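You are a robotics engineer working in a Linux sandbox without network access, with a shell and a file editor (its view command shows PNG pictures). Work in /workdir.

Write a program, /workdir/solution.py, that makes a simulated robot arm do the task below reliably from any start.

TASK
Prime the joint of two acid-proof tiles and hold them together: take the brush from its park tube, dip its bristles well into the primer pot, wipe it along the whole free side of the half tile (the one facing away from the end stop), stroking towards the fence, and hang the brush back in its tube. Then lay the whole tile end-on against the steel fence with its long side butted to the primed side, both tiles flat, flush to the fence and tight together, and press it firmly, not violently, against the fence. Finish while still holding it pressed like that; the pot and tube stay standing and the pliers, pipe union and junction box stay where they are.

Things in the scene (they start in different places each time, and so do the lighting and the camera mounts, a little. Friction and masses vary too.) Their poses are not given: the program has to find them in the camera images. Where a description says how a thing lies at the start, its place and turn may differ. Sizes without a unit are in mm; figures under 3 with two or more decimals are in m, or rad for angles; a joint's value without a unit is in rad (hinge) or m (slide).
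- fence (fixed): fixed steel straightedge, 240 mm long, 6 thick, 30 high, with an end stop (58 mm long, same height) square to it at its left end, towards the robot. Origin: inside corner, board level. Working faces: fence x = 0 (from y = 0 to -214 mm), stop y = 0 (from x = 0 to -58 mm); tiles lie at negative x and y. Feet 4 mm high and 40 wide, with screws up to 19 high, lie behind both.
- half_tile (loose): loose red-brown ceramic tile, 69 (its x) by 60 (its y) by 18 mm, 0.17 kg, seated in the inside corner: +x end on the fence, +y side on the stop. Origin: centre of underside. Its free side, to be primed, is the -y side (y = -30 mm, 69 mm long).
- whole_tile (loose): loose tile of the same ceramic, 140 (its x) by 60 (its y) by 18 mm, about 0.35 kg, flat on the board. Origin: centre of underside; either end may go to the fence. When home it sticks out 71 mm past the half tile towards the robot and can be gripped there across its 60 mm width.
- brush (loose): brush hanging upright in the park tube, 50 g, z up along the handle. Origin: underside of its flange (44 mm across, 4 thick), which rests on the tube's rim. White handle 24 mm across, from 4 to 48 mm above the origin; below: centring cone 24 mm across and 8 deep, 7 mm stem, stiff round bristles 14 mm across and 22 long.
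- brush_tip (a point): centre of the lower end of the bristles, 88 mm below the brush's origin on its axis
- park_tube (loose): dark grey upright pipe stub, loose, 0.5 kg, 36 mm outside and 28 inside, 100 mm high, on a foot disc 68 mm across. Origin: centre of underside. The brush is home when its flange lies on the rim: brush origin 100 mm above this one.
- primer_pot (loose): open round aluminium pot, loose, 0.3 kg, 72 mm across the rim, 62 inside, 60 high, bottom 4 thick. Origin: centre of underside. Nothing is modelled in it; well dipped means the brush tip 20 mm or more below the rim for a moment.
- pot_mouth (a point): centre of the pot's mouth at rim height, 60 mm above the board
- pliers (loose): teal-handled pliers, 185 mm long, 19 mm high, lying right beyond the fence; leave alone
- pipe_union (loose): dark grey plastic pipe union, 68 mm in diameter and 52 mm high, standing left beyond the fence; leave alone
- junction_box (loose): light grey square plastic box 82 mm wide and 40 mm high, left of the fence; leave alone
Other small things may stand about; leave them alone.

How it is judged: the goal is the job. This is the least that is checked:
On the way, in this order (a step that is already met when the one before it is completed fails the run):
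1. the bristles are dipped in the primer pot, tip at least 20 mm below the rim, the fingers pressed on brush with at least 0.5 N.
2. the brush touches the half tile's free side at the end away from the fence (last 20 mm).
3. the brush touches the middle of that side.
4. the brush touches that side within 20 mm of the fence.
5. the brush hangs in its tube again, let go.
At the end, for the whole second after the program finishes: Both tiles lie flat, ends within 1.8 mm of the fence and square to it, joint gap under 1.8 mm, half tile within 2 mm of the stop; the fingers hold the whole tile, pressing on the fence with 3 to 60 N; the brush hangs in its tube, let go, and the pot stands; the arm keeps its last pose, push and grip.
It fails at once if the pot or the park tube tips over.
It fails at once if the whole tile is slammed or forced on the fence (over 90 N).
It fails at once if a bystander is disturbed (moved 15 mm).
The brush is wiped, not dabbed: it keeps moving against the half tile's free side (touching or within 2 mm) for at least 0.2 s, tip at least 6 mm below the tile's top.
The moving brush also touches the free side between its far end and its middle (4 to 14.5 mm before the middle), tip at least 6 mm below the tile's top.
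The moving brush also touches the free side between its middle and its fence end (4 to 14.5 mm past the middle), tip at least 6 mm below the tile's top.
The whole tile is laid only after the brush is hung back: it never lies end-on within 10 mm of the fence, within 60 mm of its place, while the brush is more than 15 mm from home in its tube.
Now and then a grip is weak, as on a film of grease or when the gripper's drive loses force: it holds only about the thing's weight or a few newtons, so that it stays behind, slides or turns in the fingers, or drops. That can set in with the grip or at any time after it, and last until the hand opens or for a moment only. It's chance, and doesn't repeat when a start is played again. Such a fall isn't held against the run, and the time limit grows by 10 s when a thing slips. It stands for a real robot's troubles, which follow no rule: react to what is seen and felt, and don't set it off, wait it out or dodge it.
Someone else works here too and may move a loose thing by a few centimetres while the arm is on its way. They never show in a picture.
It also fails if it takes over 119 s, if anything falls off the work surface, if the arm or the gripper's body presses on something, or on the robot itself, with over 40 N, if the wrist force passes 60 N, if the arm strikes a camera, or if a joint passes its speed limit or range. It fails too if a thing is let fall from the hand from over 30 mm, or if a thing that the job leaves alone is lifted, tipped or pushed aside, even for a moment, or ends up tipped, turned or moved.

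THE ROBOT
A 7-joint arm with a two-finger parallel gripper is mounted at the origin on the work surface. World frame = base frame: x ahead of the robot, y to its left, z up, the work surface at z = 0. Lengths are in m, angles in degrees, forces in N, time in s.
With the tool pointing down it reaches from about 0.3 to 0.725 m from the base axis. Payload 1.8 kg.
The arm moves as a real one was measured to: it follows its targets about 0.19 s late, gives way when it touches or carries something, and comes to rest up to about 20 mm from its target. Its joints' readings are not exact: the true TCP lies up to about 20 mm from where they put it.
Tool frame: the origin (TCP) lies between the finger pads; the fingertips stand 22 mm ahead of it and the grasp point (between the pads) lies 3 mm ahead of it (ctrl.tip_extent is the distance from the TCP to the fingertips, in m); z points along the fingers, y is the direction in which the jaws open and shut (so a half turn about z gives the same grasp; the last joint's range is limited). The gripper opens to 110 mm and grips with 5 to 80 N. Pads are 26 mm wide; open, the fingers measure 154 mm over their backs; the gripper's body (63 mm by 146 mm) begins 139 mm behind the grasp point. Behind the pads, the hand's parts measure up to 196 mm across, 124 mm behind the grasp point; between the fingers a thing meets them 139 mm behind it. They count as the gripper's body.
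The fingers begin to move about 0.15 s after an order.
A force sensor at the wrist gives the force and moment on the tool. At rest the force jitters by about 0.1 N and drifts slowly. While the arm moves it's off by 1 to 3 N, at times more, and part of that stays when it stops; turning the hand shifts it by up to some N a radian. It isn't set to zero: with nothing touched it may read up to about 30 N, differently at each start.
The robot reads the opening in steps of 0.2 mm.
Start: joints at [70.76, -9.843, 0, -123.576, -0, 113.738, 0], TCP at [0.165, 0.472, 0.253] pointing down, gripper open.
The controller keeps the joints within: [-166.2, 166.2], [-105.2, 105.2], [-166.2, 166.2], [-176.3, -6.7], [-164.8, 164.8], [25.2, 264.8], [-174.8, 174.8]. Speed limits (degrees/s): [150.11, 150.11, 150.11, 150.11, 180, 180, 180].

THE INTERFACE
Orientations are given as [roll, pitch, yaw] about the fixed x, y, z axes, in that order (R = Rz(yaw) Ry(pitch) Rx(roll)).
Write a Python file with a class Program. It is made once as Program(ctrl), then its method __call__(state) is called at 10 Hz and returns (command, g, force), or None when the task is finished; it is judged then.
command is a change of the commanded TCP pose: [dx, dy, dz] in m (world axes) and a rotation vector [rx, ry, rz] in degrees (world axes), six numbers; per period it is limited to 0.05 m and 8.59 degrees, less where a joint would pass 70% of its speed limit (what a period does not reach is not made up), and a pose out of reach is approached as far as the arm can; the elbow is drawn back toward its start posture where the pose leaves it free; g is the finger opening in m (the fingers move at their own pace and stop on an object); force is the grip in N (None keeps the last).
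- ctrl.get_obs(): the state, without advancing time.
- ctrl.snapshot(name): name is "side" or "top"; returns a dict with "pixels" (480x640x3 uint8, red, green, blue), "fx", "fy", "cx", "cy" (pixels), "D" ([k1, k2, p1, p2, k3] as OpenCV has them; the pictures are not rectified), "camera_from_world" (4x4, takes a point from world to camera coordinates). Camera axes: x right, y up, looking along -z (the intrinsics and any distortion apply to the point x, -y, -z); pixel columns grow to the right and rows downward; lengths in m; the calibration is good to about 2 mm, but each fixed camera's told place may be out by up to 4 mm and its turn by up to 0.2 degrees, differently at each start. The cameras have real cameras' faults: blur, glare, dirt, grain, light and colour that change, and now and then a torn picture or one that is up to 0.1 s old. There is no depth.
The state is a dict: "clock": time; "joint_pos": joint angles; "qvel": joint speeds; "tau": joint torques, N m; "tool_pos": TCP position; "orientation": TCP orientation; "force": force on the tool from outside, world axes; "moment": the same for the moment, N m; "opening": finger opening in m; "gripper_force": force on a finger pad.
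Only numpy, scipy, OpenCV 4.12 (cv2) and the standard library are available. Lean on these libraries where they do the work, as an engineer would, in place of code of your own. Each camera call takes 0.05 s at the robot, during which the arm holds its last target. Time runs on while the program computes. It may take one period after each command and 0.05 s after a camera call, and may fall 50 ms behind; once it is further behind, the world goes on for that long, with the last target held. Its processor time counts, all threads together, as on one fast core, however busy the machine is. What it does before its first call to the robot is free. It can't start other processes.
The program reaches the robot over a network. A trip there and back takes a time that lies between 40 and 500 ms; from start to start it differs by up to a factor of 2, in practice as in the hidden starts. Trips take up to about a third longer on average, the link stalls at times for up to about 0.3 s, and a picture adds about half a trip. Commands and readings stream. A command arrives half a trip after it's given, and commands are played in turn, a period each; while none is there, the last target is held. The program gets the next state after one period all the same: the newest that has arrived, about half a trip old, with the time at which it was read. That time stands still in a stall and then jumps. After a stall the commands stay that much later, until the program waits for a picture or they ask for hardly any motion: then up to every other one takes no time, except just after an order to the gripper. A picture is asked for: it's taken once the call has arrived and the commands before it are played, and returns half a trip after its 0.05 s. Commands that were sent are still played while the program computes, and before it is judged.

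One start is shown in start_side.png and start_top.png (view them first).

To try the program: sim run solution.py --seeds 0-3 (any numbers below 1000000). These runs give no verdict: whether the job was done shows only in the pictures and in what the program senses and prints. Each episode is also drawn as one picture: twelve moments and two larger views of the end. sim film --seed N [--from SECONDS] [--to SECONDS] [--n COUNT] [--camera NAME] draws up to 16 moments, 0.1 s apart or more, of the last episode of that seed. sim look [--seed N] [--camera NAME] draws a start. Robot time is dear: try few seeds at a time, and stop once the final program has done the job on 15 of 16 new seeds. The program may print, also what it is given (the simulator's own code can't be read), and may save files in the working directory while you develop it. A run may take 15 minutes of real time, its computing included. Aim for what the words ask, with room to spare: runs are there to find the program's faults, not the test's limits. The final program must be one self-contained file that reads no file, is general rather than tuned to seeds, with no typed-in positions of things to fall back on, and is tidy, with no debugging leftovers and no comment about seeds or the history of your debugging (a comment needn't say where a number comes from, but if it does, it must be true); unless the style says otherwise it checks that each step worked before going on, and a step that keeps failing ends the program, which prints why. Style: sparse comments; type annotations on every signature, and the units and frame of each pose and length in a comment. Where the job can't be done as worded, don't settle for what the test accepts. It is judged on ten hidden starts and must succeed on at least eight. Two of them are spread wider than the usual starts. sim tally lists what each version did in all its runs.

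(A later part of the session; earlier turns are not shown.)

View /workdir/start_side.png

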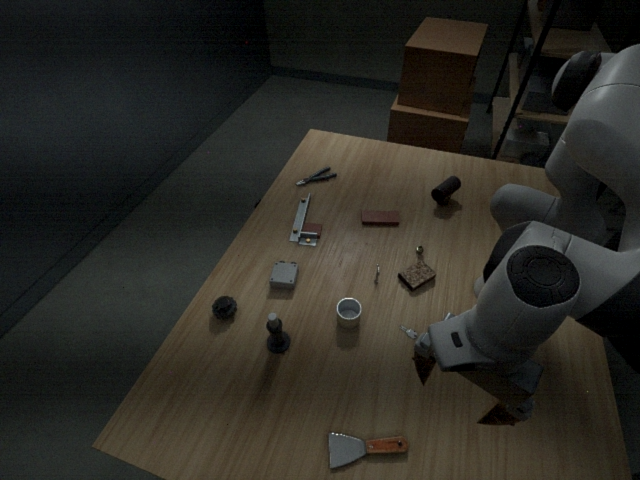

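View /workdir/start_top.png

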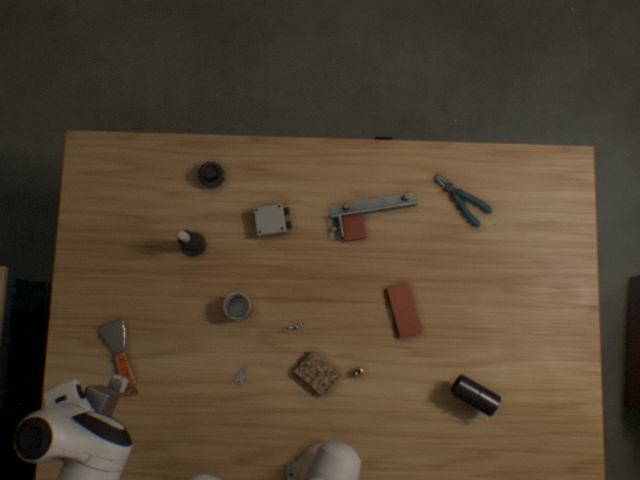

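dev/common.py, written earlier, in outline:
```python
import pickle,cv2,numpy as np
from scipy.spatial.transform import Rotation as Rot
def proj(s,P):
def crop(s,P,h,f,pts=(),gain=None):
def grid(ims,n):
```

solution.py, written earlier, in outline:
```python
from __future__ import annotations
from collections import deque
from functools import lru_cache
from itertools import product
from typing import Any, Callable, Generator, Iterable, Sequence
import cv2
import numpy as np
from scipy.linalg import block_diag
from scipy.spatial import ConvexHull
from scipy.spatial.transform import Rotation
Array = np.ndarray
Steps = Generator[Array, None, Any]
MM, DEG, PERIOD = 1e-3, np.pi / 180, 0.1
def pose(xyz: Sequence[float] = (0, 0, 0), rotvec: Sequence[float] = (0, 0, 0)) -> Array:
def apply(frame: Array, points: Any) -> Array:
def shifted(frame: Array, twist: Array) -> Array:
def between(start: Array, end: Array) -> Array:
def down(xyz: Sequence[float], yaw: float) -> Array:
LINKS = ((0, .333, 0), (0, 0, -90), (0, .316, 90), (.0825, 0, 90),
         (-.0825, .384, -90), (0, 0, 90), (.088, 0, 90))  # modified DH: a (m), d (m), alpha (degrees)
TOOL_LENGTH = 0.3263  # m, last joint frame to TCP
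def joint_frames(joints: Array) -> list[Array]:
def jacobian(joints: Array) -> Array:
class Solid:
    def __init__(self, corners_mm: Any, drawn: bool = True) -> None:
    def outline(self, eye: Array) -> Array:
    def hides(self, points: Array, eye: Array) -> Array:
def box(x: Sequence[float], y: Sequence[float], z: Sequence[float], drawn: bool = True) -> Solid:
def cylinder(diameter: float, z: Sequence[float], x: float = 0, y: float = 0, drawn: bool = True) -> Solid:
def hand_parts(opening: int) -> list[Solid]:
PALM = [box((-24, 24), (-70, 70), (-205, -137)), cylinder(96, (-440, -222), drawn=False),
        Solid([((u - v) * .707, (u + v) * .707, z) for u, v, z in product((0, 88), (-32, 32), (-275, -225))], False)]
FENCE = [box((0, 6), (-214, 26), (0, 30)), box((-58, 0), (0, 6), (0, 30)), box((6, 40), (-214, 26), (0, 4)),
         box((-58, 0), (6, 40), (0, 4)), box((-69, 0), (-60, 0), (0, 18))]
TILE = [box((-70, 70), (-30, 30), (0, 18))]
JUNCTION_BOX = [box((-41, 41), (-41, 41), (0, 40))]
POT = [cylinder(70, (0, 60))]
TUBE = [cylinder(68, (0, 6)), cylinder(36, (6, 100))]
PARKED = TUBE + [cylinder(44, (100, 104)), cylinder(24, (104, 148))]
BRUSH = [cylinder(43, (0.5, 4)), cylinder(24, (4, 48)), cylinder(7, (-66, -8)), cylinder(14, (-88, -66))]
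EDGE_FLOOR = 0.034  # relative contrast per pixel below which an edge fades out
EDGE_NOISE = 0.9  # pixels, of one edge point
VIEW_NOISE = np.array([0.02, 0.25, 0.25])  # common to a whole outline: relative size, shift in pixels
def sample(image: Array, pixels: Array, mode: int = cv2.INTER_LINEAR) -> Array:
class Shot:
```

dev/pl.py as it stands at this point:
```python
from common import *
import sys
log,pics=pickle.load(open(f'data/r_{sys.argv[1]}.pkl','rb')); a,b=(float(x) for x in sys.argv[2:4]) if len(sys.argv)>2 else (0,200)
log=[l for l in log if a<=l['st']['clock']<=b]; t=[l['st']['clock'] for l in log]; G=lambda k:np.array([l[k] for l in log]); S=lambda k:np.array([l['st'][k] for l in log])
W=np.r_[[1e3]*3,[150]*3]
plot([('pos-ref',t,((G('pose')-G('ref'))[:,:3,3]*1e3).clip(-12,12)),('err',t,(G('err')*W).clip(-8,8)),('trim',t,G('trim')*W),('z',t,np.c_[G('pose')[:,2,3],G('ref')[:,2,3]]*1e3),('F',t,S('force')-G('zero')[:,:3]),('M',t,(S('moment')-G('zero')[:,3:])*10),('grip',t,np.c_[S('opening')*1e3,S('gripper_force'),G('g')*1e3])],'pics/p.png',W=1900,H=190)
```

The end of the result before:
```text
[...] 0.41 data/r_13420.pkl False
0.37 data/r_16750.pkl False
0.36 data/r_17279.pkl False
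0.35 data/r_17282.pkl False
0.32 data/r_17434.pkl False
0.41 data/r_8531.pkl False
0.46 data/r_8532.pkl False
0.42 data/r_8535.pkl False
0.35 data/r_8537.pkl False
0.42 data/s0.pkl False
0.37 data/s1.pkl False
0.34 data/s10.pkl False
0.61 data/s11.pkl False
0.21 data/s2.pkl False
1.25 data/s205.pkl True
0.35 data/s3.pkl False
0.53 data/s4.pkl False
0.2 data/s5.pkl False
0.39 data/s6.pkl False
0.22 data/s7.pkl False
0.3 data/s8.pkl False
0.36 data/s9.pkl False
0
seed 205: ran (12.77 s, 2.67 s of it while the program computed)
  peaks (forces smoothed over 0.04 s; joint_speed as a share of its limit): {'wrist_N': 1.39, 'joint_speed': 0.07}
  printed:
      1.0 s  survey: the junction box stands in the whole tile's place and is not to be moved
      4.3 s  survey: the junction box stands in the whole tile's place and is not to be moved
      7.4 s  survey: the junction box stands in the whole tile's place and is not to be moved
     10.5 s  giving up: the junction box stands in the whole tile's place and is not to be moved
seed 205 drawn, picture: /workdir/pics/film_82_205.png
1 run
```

```bash
cd /workdir && sim run solution.py --seeds 300-307 2>&1 | grep -v drawn | tee out_final3.txt; sim tally | tail -1
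```

```text
seed 300: ran (83.51 s, 1.55 s of it while the program computed)
  peaks (forces smoothed over 0.04 s; joint_speed as a share of its limit): {'wrist_N': 23.46, 'joint_speed': 0.39}; upsets: ['primer_pot was moved 15 mm at 3.6 s']
  printed:
     15.8 s  brush taken
     18.6 s  the pot has moved by 14 mm
     24.5 s  brush dipped 56 mm below the rim
     39.5 s  side wiped from 65 to 8 mm off the fence, tip 5 to 6 mm above the board, 1.0 to 3.2 N
     51.5 s  brush hung back
     62.3 s  tile taken
     81.8 s  done: pushing with 21 N at the fence and 9 N at the joint; by the arm's reckoning the tile is off by [ 0.7  0.1 -0.3] mm, [0.  0.3 0.3] degrees
seed 301: ran (74.95 s, 1.48 s of it while the program computed)
  peaks (forces smoothed over 0.04 s; joint_speed as a share of its limit): {'wrist_N': 21.1, 'joint_speed': 0.42}; upsets: ['primer_pot was moved 23 mm at 2.7 s']
  printed:
     13.3 s  brush taken
     16.6 s  the pot has moved by 25 mm
     21.3 s  brush dipped 56 mm below the rim
     35.9 s  side wiped from 64 to 9 mm off the fence, tip 5 to 6 mm above the board, 1.6 to 2.8 N
     46.7 s  brush hung back
     55.0 s  tile taken
     73.4 s  done: pushing with 18 N at the fence and 9 N at the joint; by the arm's reckoning the tile is off by [3.5 1.4 0.5] mm, [-0.   0.1  1.7] degrees
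seed 302: ran (75.08 s, 1.38 s of it while the program computed)
  peaks (forces smoothed over 0.04 s; joint_speed as a share of its limit): {'wrist_N': 20.43, 'joint_speed': 0.45}; upsets: ['primer_pot was moved 35 mm at 2.4 s']
  printed:
     13.1 s  prime: the grip gave way
     18.3 s  the pot has moved by 32 mm
     24.0 s  brush dipped 55 mm below the rim
     38.4 s  side wiped from 64 to 7 mm off the fence, tip 5 to 6 mm above the board, 1.2 to 2.9 N
     47.2 s  brush hung back
     56.1 s  tile taken
     73.5 s  done: pushing with 18 N at the fence and 9 N at the joint; by the arm's reckoning the tile is off by [ 4.  -0.3  0.5] mm, [-0.1  0.1  0.7] degrees
seed 303: ran (68.98 s, 1.55 s of it while the program computed)
  peaks (forces smoothed over 0.04 s; joint_speed as a share of its limit): {'wrist_N': 20.99, 'joint_speed': 0.42}
  printed:
     12.8 s  brush taken
     18.5 s  brush dipped 56 mm below the rim
     33.1 s  side wiped from 64 to 7 mm off the fence, tip 5 to 6 mm above the board, 1.5 to 2.8 N
     42.2 s  brush hung back
     50.6 s  tile taken
     67.5 s  done: pushing with 18 N at the fence and 9 N at the joint; by the arm's reckoning the tile is off by [ 0.6  1.  -0.5] mm, [-0.   0.2  0.8] degrees
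seed 304: ran (75.07 s, 1.38 s of it while the program computed)
  peaks (forces smoothed over 0.04 s; joint_speed as a share of its limit): {'wrist_N': 20.85, 'joint_speed': 0.31}
  printed:
     14.2 s  brush taken
     20.1 s  brush dipped 56 mm below the rim
     36.7 s  side wiped from 64 to 7 mm off the fence, tip 4 to 6 mm above the board, 1.8 to 3.2 N
     46.8 s  brush hung back
     55.1 s  tile taken
     73.5 s  done: pushing with 19 N at the fence and 9 N at the joint; by the arm's reckoning the tile is off by [ 0.4 -0.   0.6] mm, [-0.   0.1  0.8] degrees
seed 305: ran (80.58 s, 1.55 s of it while the program computed)
  peaks (forces smoothed over 0.04 s; joint_speed as a share of its limit): {'wrist_N': 21.01, 'joint_speed': 0.38}; upsets: ['primer_pot was moved 32 mm at 2.6 s']
  printed:
     14.4 s  brush taken
     17.1 s  the pot has moved by 33 mm
     22.0 s  brush dipped 56 mm below the rim
     39.8 s  side wiped from 63 to 9 mm off the fence, tip 5 to 6 mm above the board, 1.5 to 3.0 N
     50.8 s  brush hung back
     59.2 s  tile taken
     78.9 s  done: pushing with 19 N at the fence and 9 N at the joint; by the arm's reckoning the tile is off by [2.1 0.4 1. ] mm, [-0.   0.2  1. ] degrees
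seed 306: ran (93.08 s, 1.67 s of it while the program computed)
  peaks (forces smoothed over 0.04 s; joint_speed as a share of its limit): {'wrist_N': 20.41, 'joint_speed': 0.38}; upsets: ['primer_pot was moved 31 mm at 2.9 s']
  printed:
     13.7 s  prime: the grip gave way
     21.0 s  brush hung back
     28.0 s  brush taken
     30.7 s  the pot has moved by 32 mm
     36.0 s  brush dipped 56 mm below the rim
     52.4 s  side wiped from 61 to 9 mm off the fence, tip 4 to 6 mm above the board, 1.8 to 3.8 N
     63.6 s  brush hung back
     72.6 s  tile taken
     91.3 s  done: pushing with 18 N at the fence and 9 N at the joint; by the arm's reckoning the tile is off by [3.1 1.7 0.6] mm, [-0.   0.2  1. ] degrees
seed 307: ran (77.65 s, 1.74 s of it while the program computed)
  peaks (forces smoothed over 0.04 s; joint_speed as a share of its limit): {'wrist_N': 20.98, 'joint_speed': 0.57}
  printed:
     12.8 s  brush taken
     19.0 s  brush dipped 56 mm below the rim
     21.0 s  prime: the grip gave way
     36.1 s  side wiped from 66 to 9 mm off the fence, tip 5 to 7 mm above the board, 1.5 to 3.2 N
     46.6 s  brush hung back
     56.0 s  tile taken
     76.0 s  done: pushing with 19 N at the fence and 9 N at the joint; by the arm's reckoning the tile is off by [ 1.3  1.7 -0.2] mm, [-0.   0.2  2.3] degrees
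8 run
version 17, solution.py as it stands: 9 runs, on seeds 205,300-307; peak wrist force 24 N, highest fall 0 mm, largest shift of a thing to be left alone 0 mm
```

```bash
cd /workdir && sim run solution.py --seeds 308-315 2>&1 | grep -v drawn | tee out_final4.txt; sim tally | tail -1; grep -h "done:\|AFTER" out*.txt | grep -B1 AFTER | sed 's/.*off by//' | head -60
```

```text
seed 308: ran (74.29 s, 1.96 s of it while the program computed)
  peaks (forces smoothed over 0.04 s; joint_speed as a share of its limit): {'wrist_N': 22.26, 'joint_speed': 0.34}; upsets: ['primer_pot was moved 21 mm at 2.9 s']
  printed:
     13.1 s  brush taken
     16.6 s  the pot has moved by 20 mm
     21.4 s  brush dipped 56 mm below the rim
     33.1 s  side wiped from 65 to 9 mm off the fence, tip 5 to 6 mm above the board, 1.6 to 2.5 N
     41.8 s  brush hung back
     51.2 s  lay: poor grip: 57 mm, 33 N
     54.7 s  tile taken
     72.8 s  done: pushing with 19 N at the fence and 9 N at the joint; by the arm's reckoning the tile is off by [ 3.2 -0.1  0.5] mm, [-0.1  0.4  2.5] degrees
seed 309: ran (78.43 s, 2.15 s of it while the program computed)
  peaks (forces smoothed over 0.04 s; joint_speed as a share of its limit): {'wrist_N': 20.05, 'joint_speed': 0.46}
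  printed:
     13.7 s  brush taken
     20.6 s  brush dipped 56 mm below the rim
     34.7 s  side wiped from 64 to 9 mm off the fence, tip 4 to 7 mm above the board, 1.6 to 2.8 N
     44.9 s  brush hung back
     55.1 s  lay: poor grip: 59 mm, 11 N
     59.0 s  tile taken
     76.8 s  done: pushing with 18 N at the fence and 9 N at the joint; by the arm's reckoning the tile is off by [1.5 0.7 0.3] mm, [-0.   0.2  0.8] degrees
seed 310: ran (96.64 s, 1.88 s of it while the program computed)
  peaks (forces smoothed over 0.04 s; joint_speed as a share of its limit): {'wrist_N': 20.62, 'joint_speed': 0.4}
  printed:
     10.5 s  prime: poor grip: 20 mm, 33 N
     15.2 s  prime: poor grip: 24 mm, 2 N
     20.5 s  brush taken
     22.5 s  prime: the grip gave way
     32.6 s  brush hung back
     37.5 s  brush taken
     43.8 s  brush dipped 56 mm below the rim
     56.6 s  side wiped from 66 to 9 mm off the fence, tip 5 to 7 mm above the board, 1.8 to 3.3 N
     68.0 s  brush hung back
     76.8 s  tile taken
     95.0 s  done: pushing with 18 N at the fence and 9 N at the joint; by the arm's reckoning the tile is off by [3.9 1.7 0.5] mm, [-0.1  0.3  1.4] degrees
seed 311: ran (77.66 s, 1.79 s of it while the program computed)
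  peaks (forces smoothed over 0.04 s; joint_speed as a share of its limit): {'wrist_N': 20.82, 'joint_speed': 0.46}
  printed:
     15.1 s  brush taken
     21.7 s  the pot has moved by 10 mm
     21.7 s  brush dipped 56 mm below the rim
     36.8 s  side wiped from 64 to 7 mm off the fence, tip 4 to 6 mm above the board, 1.6 to 2.6 N
     47.5 s  brush hung back
     57.1 s  tile taken
     76.0 s  done: pushing with 18 N at the fence and 9 N at the joint; by the arm's reckoning the tile is off by [ 3.   0.7 -0.2] mm, [0.  0.2 2.4] degrees
seed 312: ran (77.6 s, 1.31 s of it while the program computed)
  peaks (forces smoothed over 0.04 s; joint_speed as a share of its limit): {'wrist_N': 23.74, 'joint_speed': 0.33}; upsets: ['primer_pot was moved 31 mm at 7.0 s']
  printed:
     14.6 s  brush taken
     17.8 s  the pot has moved by 32 mm
     23.8 s  brush dipped 56 mm below the rim
     36.9 s  side wiped from 66 to 9 mm off the fence, tip 5 to 7 mm above the board, 1.7 to 3.6 N
     47.9 s  brush hung back
     56.0 s  tile taken
     75.8 s  done: pushing with 20 N at the fence and 9 N at the joint; by the arm's reckoning the tile is off by [0.9 0.2 0.3] mm, [-0.   0.   0.8] degrees
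seed 313: ran (77.68 s, 1.43 s of it while the program computed)
  peaks (forces smoothed over 0.04 s; joint_speed as a share of its limit): {'wrist_N': 20.57, 'joint_speed': 0.37}; upsets: ['primer_pot was moved 16 mm at 2.8 s']
  printed:
     11.8 s  prime: poor grip: 21 mm, 22 N
     17.7 s  brush taken
     20.7 s  the pot has moved by 17 mm
     25.9 s  brush dipped 56 mm below the rim
     39.4 s  side wiped from 63 to 9 mm off the fence, tip 5 to 6 mm above the board, 1.9 to 3.4 N
     51.1 s  brush hung back
     59.0 s  tile taken
     76.1 s  done: pushing with 18 N at the fence and 9 N at the joint; by the arm's reckoning the tile is off by [1.1 0.4 0.6] mm, [0.  0.2 0.8] degrees
seed 314: ran (72.93 s, 1.88 s of it while the program computed)
  peaks (forces smoothed over 0.04 s; joint_speed as a share of its limit): {'wrist_N': 19.89, 'joint_speed': 0.44}; upsets: ['primer_pot was moved 18 mm at 2.7 s']
  printed:
     14.2 s  brush taken
     16.5 s  the pot has moved by 17 mm
     21.0 s  brush dipped 56 mm below the rim
     35.3 s  side wiped from 64 to 9 mm off the fence, tip 5 to 6 mm above the board, 1.6 to 3.2 N
     45.5 s  brush hung back
     54.8 s  tile taken
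     71.4 s  done: pushing with 17 N at the fence and 9 N at the joint; by the arm's reckoning the tile is off by [-0.6  0.8  0.2] mm, [-0.1  0.2  1. ] degrees
seed 315: ran (76.68 s, 1.45 s of it while the program computed)
  peaks (forces smoothed over 0.04 s; joint_speed as a share of its limit): {'wrist_N': 20.73, 'joint_speed': 0.51}
  printed:
     15.2 s  brush taken
     21.3 s  brush dipped 56 mm below the rim
     35.7 s  side wiped from 63 to 7 mm off the fence, tip 5 to 6 mm above the board, 1.6 to 3.9 N
     46.7 s  brush hung back
     57.0 s  tile taken
     75.0 s  done: pushing with 18 N at the fence and 9 N at the joint; by the arm's reckoning the tile is off by [2.5 0.8 0.1] mm, [-0.   0.2  1.6] degrees
8 run
version 17, solution.py as it stands: 17 runs, on seeds 205,300-315; peak wrist force 24 N, highest fall 0 mm, largest shift of a thing to be left alone 0 mm
 [2.7 1.2 0.3] mm, [-0.1  0.3  0.6] degrees
     83.4 s  AFTER 0.70 [ 0.17 -0.44  0.05]
 [3.4 0.9 0.1] mm, [-0.1  0.2  2.1] degrees
    102.4 s  AFTER 0.67 [0.25 0.41 0.3 ]
 [0.1 1.1 0.5] mm, [0.  0.2 0.6] degrees
     75.3 s  AFTER 0.62 [ 0.83 -0.42  0.73]
 [1.9 0.5 0.7] mm, [-0.1  0.3  1.4] degrees
     74.3 s  AFTER 0.59 [ 0.32 -0.36  0.06]
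 [1.4 0.6 0.6] mm, [-0.   0.1  0.8] degrees
     77.6 s  AFTER 0.55 [-0.11 -0.63 -0.44]
 [3.1 0.6 0. ] mm, [-0.1  0.3  0.5] degrees
     78.5 s  AFTER 0.70 [0.44 0.16 0.59]
 [0.9 0.7 0.3] mm, [0.  0.2 0.2] degrees
     79.7 s  AFTER 0.65 [ 0.8  -0.55  0.43]
 [1.9 0.4 0.2] mm, [-0.   0.2  0.9] degrees
     79.6 s  AFTER 0.67 [-6.69 -0.21  0.44]
 [0.5 0.5 0.4] mm, [0.  0.3 0.8] degrees
     86.6 s  AFTER 0.68 [ 0.65 -1.55 -2.35]
 [2.1 0.4 0.6] mm, [-0.1  0.3  1. ] degrees
     79.0 s  AFTER 0.72 [ 0.28 -0.21  0.63]
 [ 1.4 -0.4  1.1] mm, [-0.1  0.2  0.6] degrees
     82.6 s  AFTER 0.70 [-7.5  -2.11 -0.22]
 [1.1 0.7 0.4] mm, [-0.   0.1  1. ] degrees
     81.3 s  AFTER 0.66 [0.54 0.04 0.1 ]
 [ 2.4 -0.4  1.1] mm, [-0.   0.3 -0. ] degrees
     83.4 s  AFTER 0.66 [ 0.44  0.03 -0.2 ]
 [2.  0.8 0.9] mm, [-0.   0.1  0.6] degrees
     78.5 s  AFTER 0.61 [ 2.27 -0.35 -0.3 ]
 [0.5 1.  0.5] mm, [-0.  -0.  -0.1] degrees
     84.0 s  AFTER 0.70 [ 0.1  -0.39  0.27]
 [1.  1.3 0.1] mm, [-0.1  0.4  0.3] degrees
     92.6 s  AFTER 0.72 [-3.95 -1.12  0.74]
```

```bash
cd /workdir && sim run dev/dbg.py --seeds 308,311 > out_chk.txt 2>&1; grep "^seed\|done:\|AFTER\|pot\|dipped\|r_" out_chk.txt; python3 - <<'EOF'
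import cv2,glob,os,numpy as np
fs=sorted(glob.glob('pics/end_*.png'),key=os.path.getmtime)[-2:]; print(fs)
ims=[]
for f in sorted(fs):
    im=cv2.resize(cv2.imread(f),None,fx=2,fy=2,interpolation=cv2.INTER_CUBIC)
    for x,y in ((0,-60),(0,-120),(-140,-60),(-140,-120),(-69,0),(-69,-60)): cv2.circle(im,(int((30-y)*4),int((30-x)*4)),2,(0,255,0),-1)
    ims.append(im)
cv2.imwrite('pics/z.png',np.hstack(ims))
EOF
```

View /workdir/pics/z.png

```text
seed 308: ran (81.88 s, 2.07 s of it while the program computed)
  peaks (forces smoothed over 0.04 s; joint_speed as a share of its limit): {'wrist_N': 20.72, 'joint_speed': 0.34}; upsets: ['primer_pot was moved 21 mm at 3.1 s']
    pot 1.58 [0.59 0.23]
     17.0 s    pot 0.75 [  7.18 -18.36]
     17.0 s  the pot has moved by 20 mm
     18.6 s    pot 0.74 [ 0.03 -0.11]
     21.5 s  pot bottom 0.7
     21.9 s    pot 0.66 [ 0.57 -0.53]
     21.9 s  brush dipped 56 mm below the rim
     73.5 s  done: pushing with 18 N at the fence and 9 N at the joint; by the arm's reckoning the tile is off by [2.9 0.3 0.6] mm, [-0.   0.2  2.5] degrees
        s.say(f"AFTER {r:.2f} {s.tile_offset(sc.place('tile'))[[0,1,5]]*(1e3,1e3,57.3)}")
    /workdir/data/r_22216.pkl
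seed 311: ran (105.47 s, 1.88 s of it while the program computed)
    pot 1.5 [0.34 0.28]
     20.8 s    pot 0.62 [-1.83  3.45]
     23.5 s  pot bottom 0.4
     24.0 s    pot 0.59 [ 3.06 -9.48]
     24.0 s  the pot has moved by 10 mm
     24.0 s  brush dipped 56 mm below the rim
     96.0 s  done: pushing with 19 N at the fence and 9 N at the joint; by the arm's reckoning the tile is off by [3.1 0.7 0.2] mm, [-0.1  0.1  2.3] degrees
        s.say(f"AFTER {r:.2f} {s.tile_offset(sc.place('tile'))[[0,1,5]]*(1e3,1e3,57.3)}")
    /workdir/data/r_22215.pkl
seed 308 drawn, picture: /workdir/pics/film_100_308.png
seed 311 drawn, picture: /workdir/pics/film_100_311.png
['pics/end_22216.png', 'pics/end_22215.png']
```

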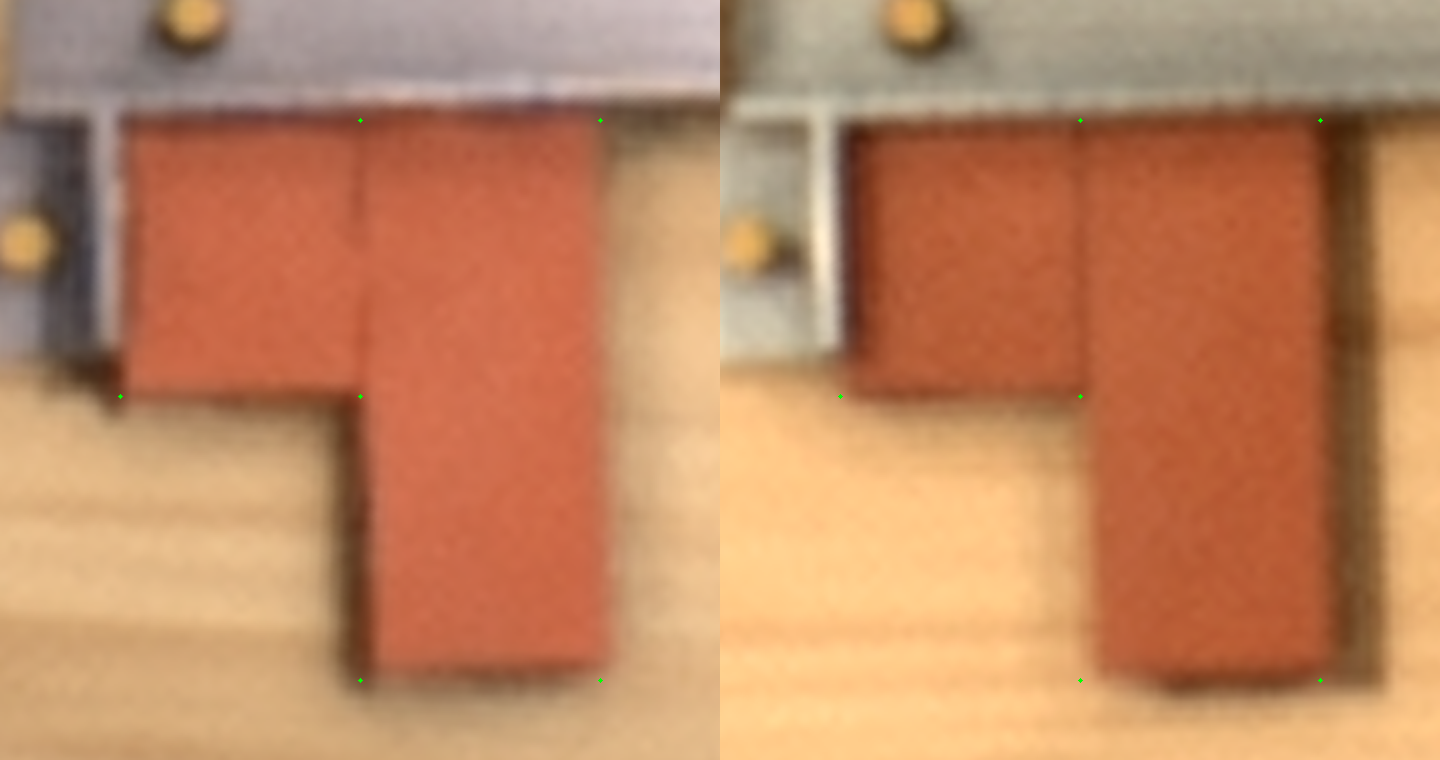

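```bash
cd /workdir && grep "prime:\|lay:\|mend\|set_tile" out_chk.txt; python3 - <<'EOF'
import cv2,numpy as np,glob,pickle,sys
sys.path.insert(0,'dev'); from common import *
ims=[]
for s in range(300,316):
    f=[x for x in glob.glob(f'pics/film_*_{s}.png') if 'film_100' not in x][0]
    im=cv2.resize(cv2.imread(f)[830:1070,760:1040],None,fx=1.4,fy=1.4,interpolation=cv2.INTER_CUBIC); cv2.putText(im,str(s),(5,20),0,.7,(0,255,255),2); ims.append(im)
cv2.imwrite('pics/z.png',grid(ims,4))
log,pics=pickle.load(open('data/r_22215.pkl','rb'))
ims=[]
for p in pics:
    if p[0]=='side' and (p[2]['clock']<1 or 18<p[2]['clock']<33):
        im=crop(p[1],(.34,.28,.03),35,5); cv2.putText(im,'%.1f'%p[2]['clock'],(5,20),0,.7,(0,255,255),2); ims.append(im)
cv2.imwrite('pics/p.png',grid(ims,4))
EOF
```

View /workdir/pics/z.png

View /workdir/pics/p.png

```text
     52.5 s  lay: poor grip: 58 mm, 16 N
     12.0 s  prime: poor grip: 22 mm, 10 N
     81.1 s  lay: the tile does not stay pressed flat against the fence
```

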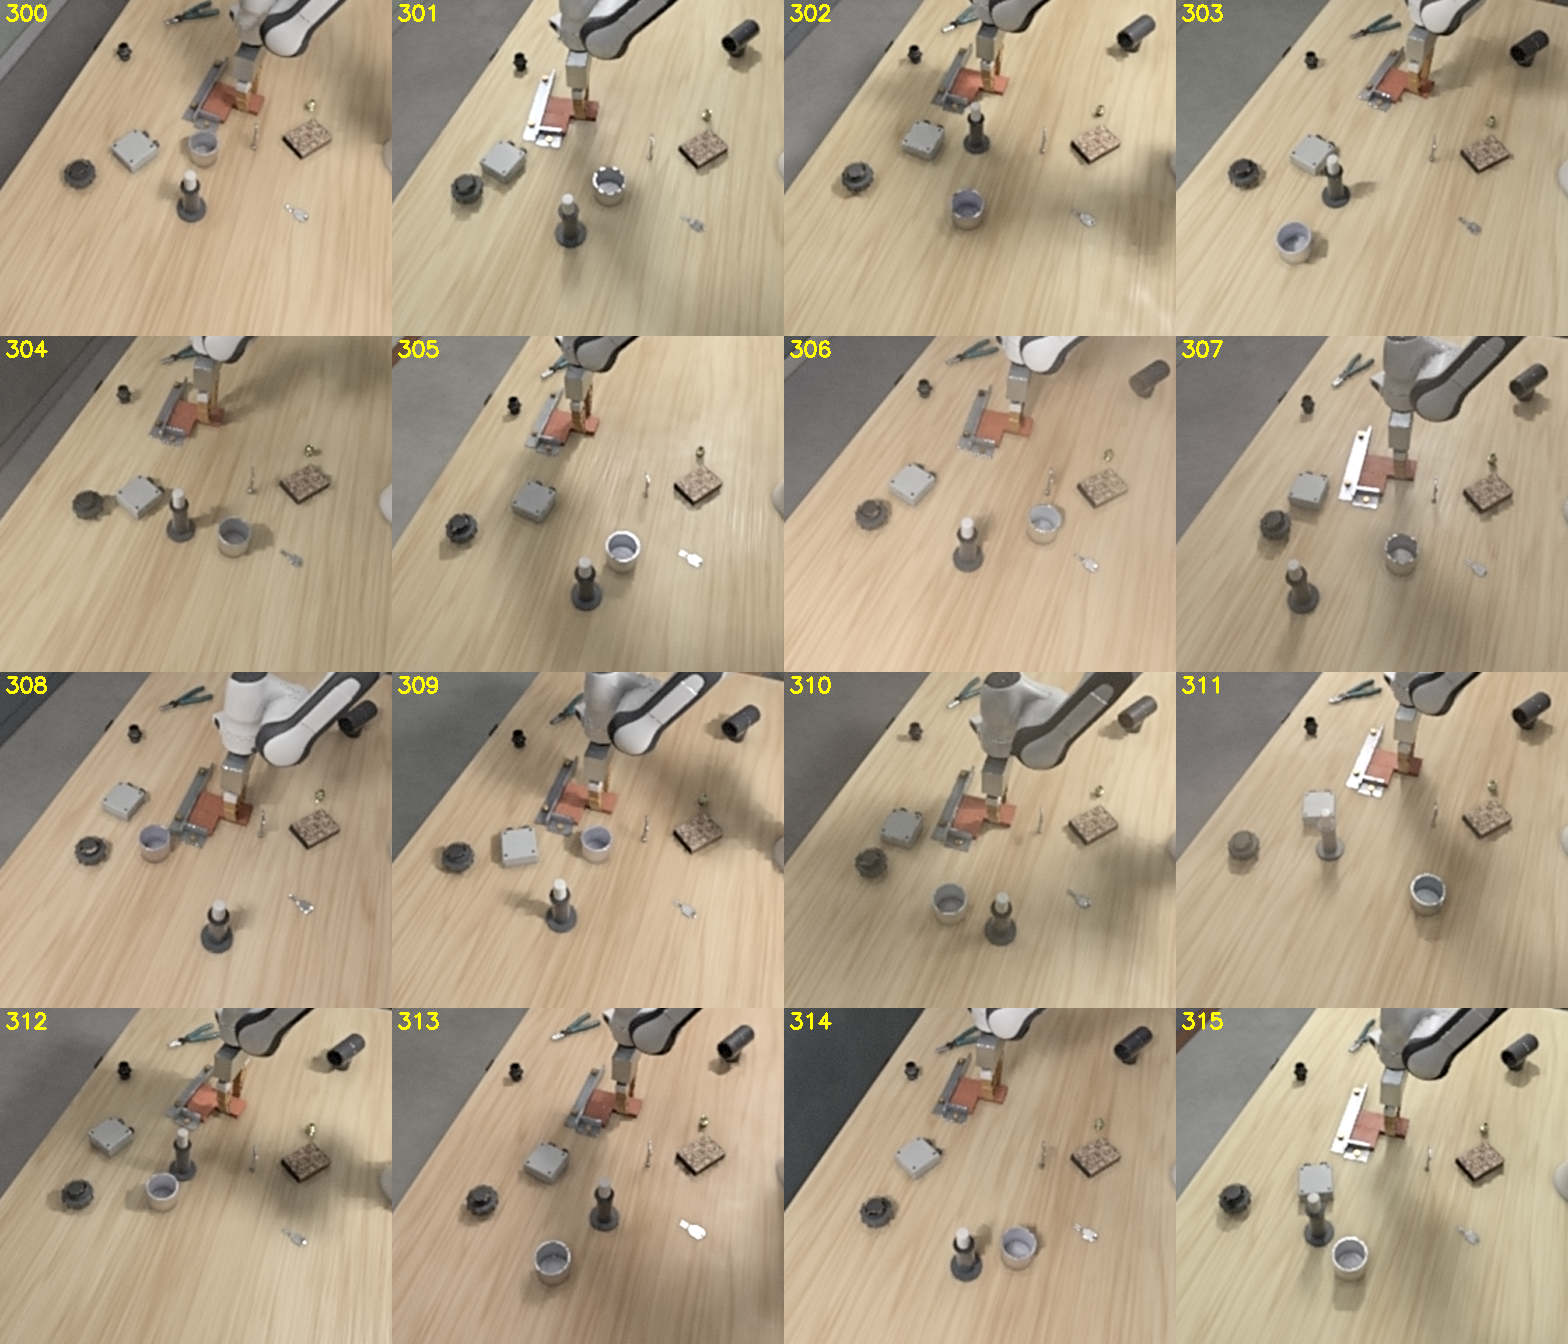

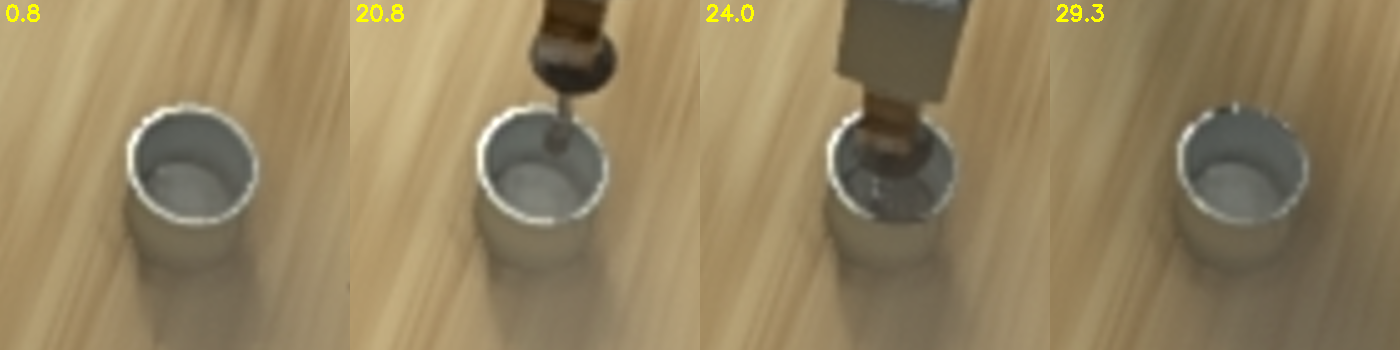

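```bash
cd /workdir && awk '/^seed 311: ran/{f=1} f' out_chk.txt | grep -B9 -A3 "does not stay"; python3 - <<'EOF'
import pickle,sys,numpy as np; sys.path.insert(0,'.')
from solution import *
np.set_printoptions(precision=2,suppress=True)
log,_=pickle.load(open('data/r_22215.pkl','rb')); sc=Scene()
for l in log:
    st=l['st']
    if 79.3<st['clock']<81.2:
        sc.mean=l['mean']; sc.grip=l['grip']; F=sc.place('fence')
        o=between(TILE_HOME,np.linalg.inv(F)@sc.place('held',np.radians(st['joint_pos'])))
        print(round(st['clock'],1),o*np.r_[[1e3]*3,[57.3]*3],(l['zero'][:3]-st['force'])@F[:3,:3])
EOF
sim tally | tail -3; grep -ci "debug\|seed" solution.py; grep -n "open(\|import" solution.py
```

```text
     73.4 s    [ 0.68  0.95 -0.52 -0.07  0.05  0.62] [2.63 3.72 8.85] [-3.03  1.38 -0.15]
     74.3 s    [ 0.81  1.19 -0.51 -0.1   0.03  1.33] [ 1.05  2.66 12.07] [-3.71  1.01 -0.25]
     74.8 s    [ 1.1   0.98 -0.56 -0.06  0.01  1.52] [4.47 4.86 9.13] [-2.96  1.83 -0.2 ]
     75.3 s    [ 1.46  0.91 -0.47  0.01 -0.03  1.76] [5.52 7.02 8.33] [-2.84  2.56 -0.16]
     75.8 s    [ 1.74  0.89 -0.4  -0.04  0.09  1.91] [3.17 8.62 9.06] [-3.12  3.08 -0.15]
     76.3 s    [ 2.1   0.83 -0.45 -0.03  0.23  2.38] [ 3.61 11.06  8.63] [-3.04  3.74 -0.15]
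     76.8 s    [ 2.36  0.83 -0.39 -0.04  0.2   2.74] [ 3.2  11.34  8.88] [-3.14  4.03 -0.19]
     77.3 s    [ 2.5   0.82 -0.35 -0.04  0.17  2.88] [ 3.66 13.06  8.81] [-3.07  4.46 -0.27]
     77.8 s    [ 2.71  0.83 -0.3  -0.03  0.15  2.99] [ 4.31 14.96  8.37] [-2.99  5.21 -0.32]
     81.1 s  lay: the tile does not stay pressed flat against the fence
     82.9 s    tile 0.51 [ -2.16   0.07 -25.08]
     85.5 s    tile 0.48 [ 0.42 -0.12  1.91]
     86.6 s  tile taken
79.3 [ 3.02  0.86 -0.19 -0.05  0.13  3.07] [18.7  8.7 -4.5]
79.4 [ 3.02  0.88 -0.19 -0.03  0.13  3.1 ] [18.78  8.67 -4.17]
79.5 [ 3.02  0.89 -0.19  0.    0.12  3.11] [18.82  8.83 -4.31]
79.6 [ 3.02  0.9  -0.19  0.02  0.12  3.12] [18.58  8.93 -4.3 ]
79.7 [ 3.02  0.91 -0.18  0.04  0.11  3.13] [18.8   8.8  -4.49]
79.8 [ 3.02  0.91 -0.18  0.04  0.11  3.13] [18.82  8.83 -4.36]
79.9 [ 3.02  0.9  -0.18  0.04  0.11  3.13] [18.65  8.57 -4.3 ]
80.0 [ 3.02  0.9  -0.18  0.04  0.11  3.13] [18.71  8.68 -4.5 ]
80.1 [ 3.01  0.9  -0.19  0.03  0.12  3.13] [18.89  8.73 -4.3 ]
80.2 [ 3.01  0.9  -0.19  0.01  0.12  3.15] [18.72  8.51 -4.6 ]
80.3 [ 3.01  0.9  -0.2  -0.01  0.12  3.16] [18.74  8.79 -4.46]
80.4 [ 3.01  0.9  -0.2  -0.02  0.13  3.16] [18.63  8.89 -4.29]
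80.5 [ 3.    0.9  -0.2  -0.03  0.13  3.17] [18.58  8.73 -4.2 ]
80.6 [ 3.01  0.9  -0.2  -0.04  0.13  3.18] [18.65  8.8  -4.32]
80.7 [ 3.    0.9  -0.2  -0.04  0.13  3.18] [18.68  8.88 -4.24]
80.8 [ 3.    0.9  -0.2  -0.04  0.13  3.18] [18.8   8.94 -4.34]
80.9 [ 3.    0.9  -0.2  -0.04  0.13  3.18] [18.58  8.68 -4.43]
81.0 [ 3.    0.9  -0.2  -0.04  0.13  3.18] [18.56  8.92 -4.4 ]
81.1 [ 3.    0.9  -0.2  -0.04  0.13  3.18] [18.67  9.01 -4.32]
version 16, solution.py: 16 runs, on seeds 200-215; peak wrist force 22 N, highest fall 0 mm, largest shift of a thing to be left alone 45 mm
version 17, solution.py as it stands: 17 runs, on seeds 205,300-315; peak wrist force 24 N, highest fall 0 mm, largest shift of a thing to be left alone 0 mm
version 18, dev/dbg.py: 2 runs, on seeds 308,311; peak wrist force 21 N, highest fall 0 mm, largest shift of a thing to be left alone 0 mm
0
6:from __future__ import annotations
8:from collections import deque
9:from functools import lru_cache
10:from itertools import product
11:from typing import Any, Callable, Generator, Iterable, Sequence
13:import cv2
14:import numpy as np
15:from scipy.linalg import block_diag
16:from scipy.spatial import ConvexHull
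17:from scipy.spatial.transform import Rotation
```

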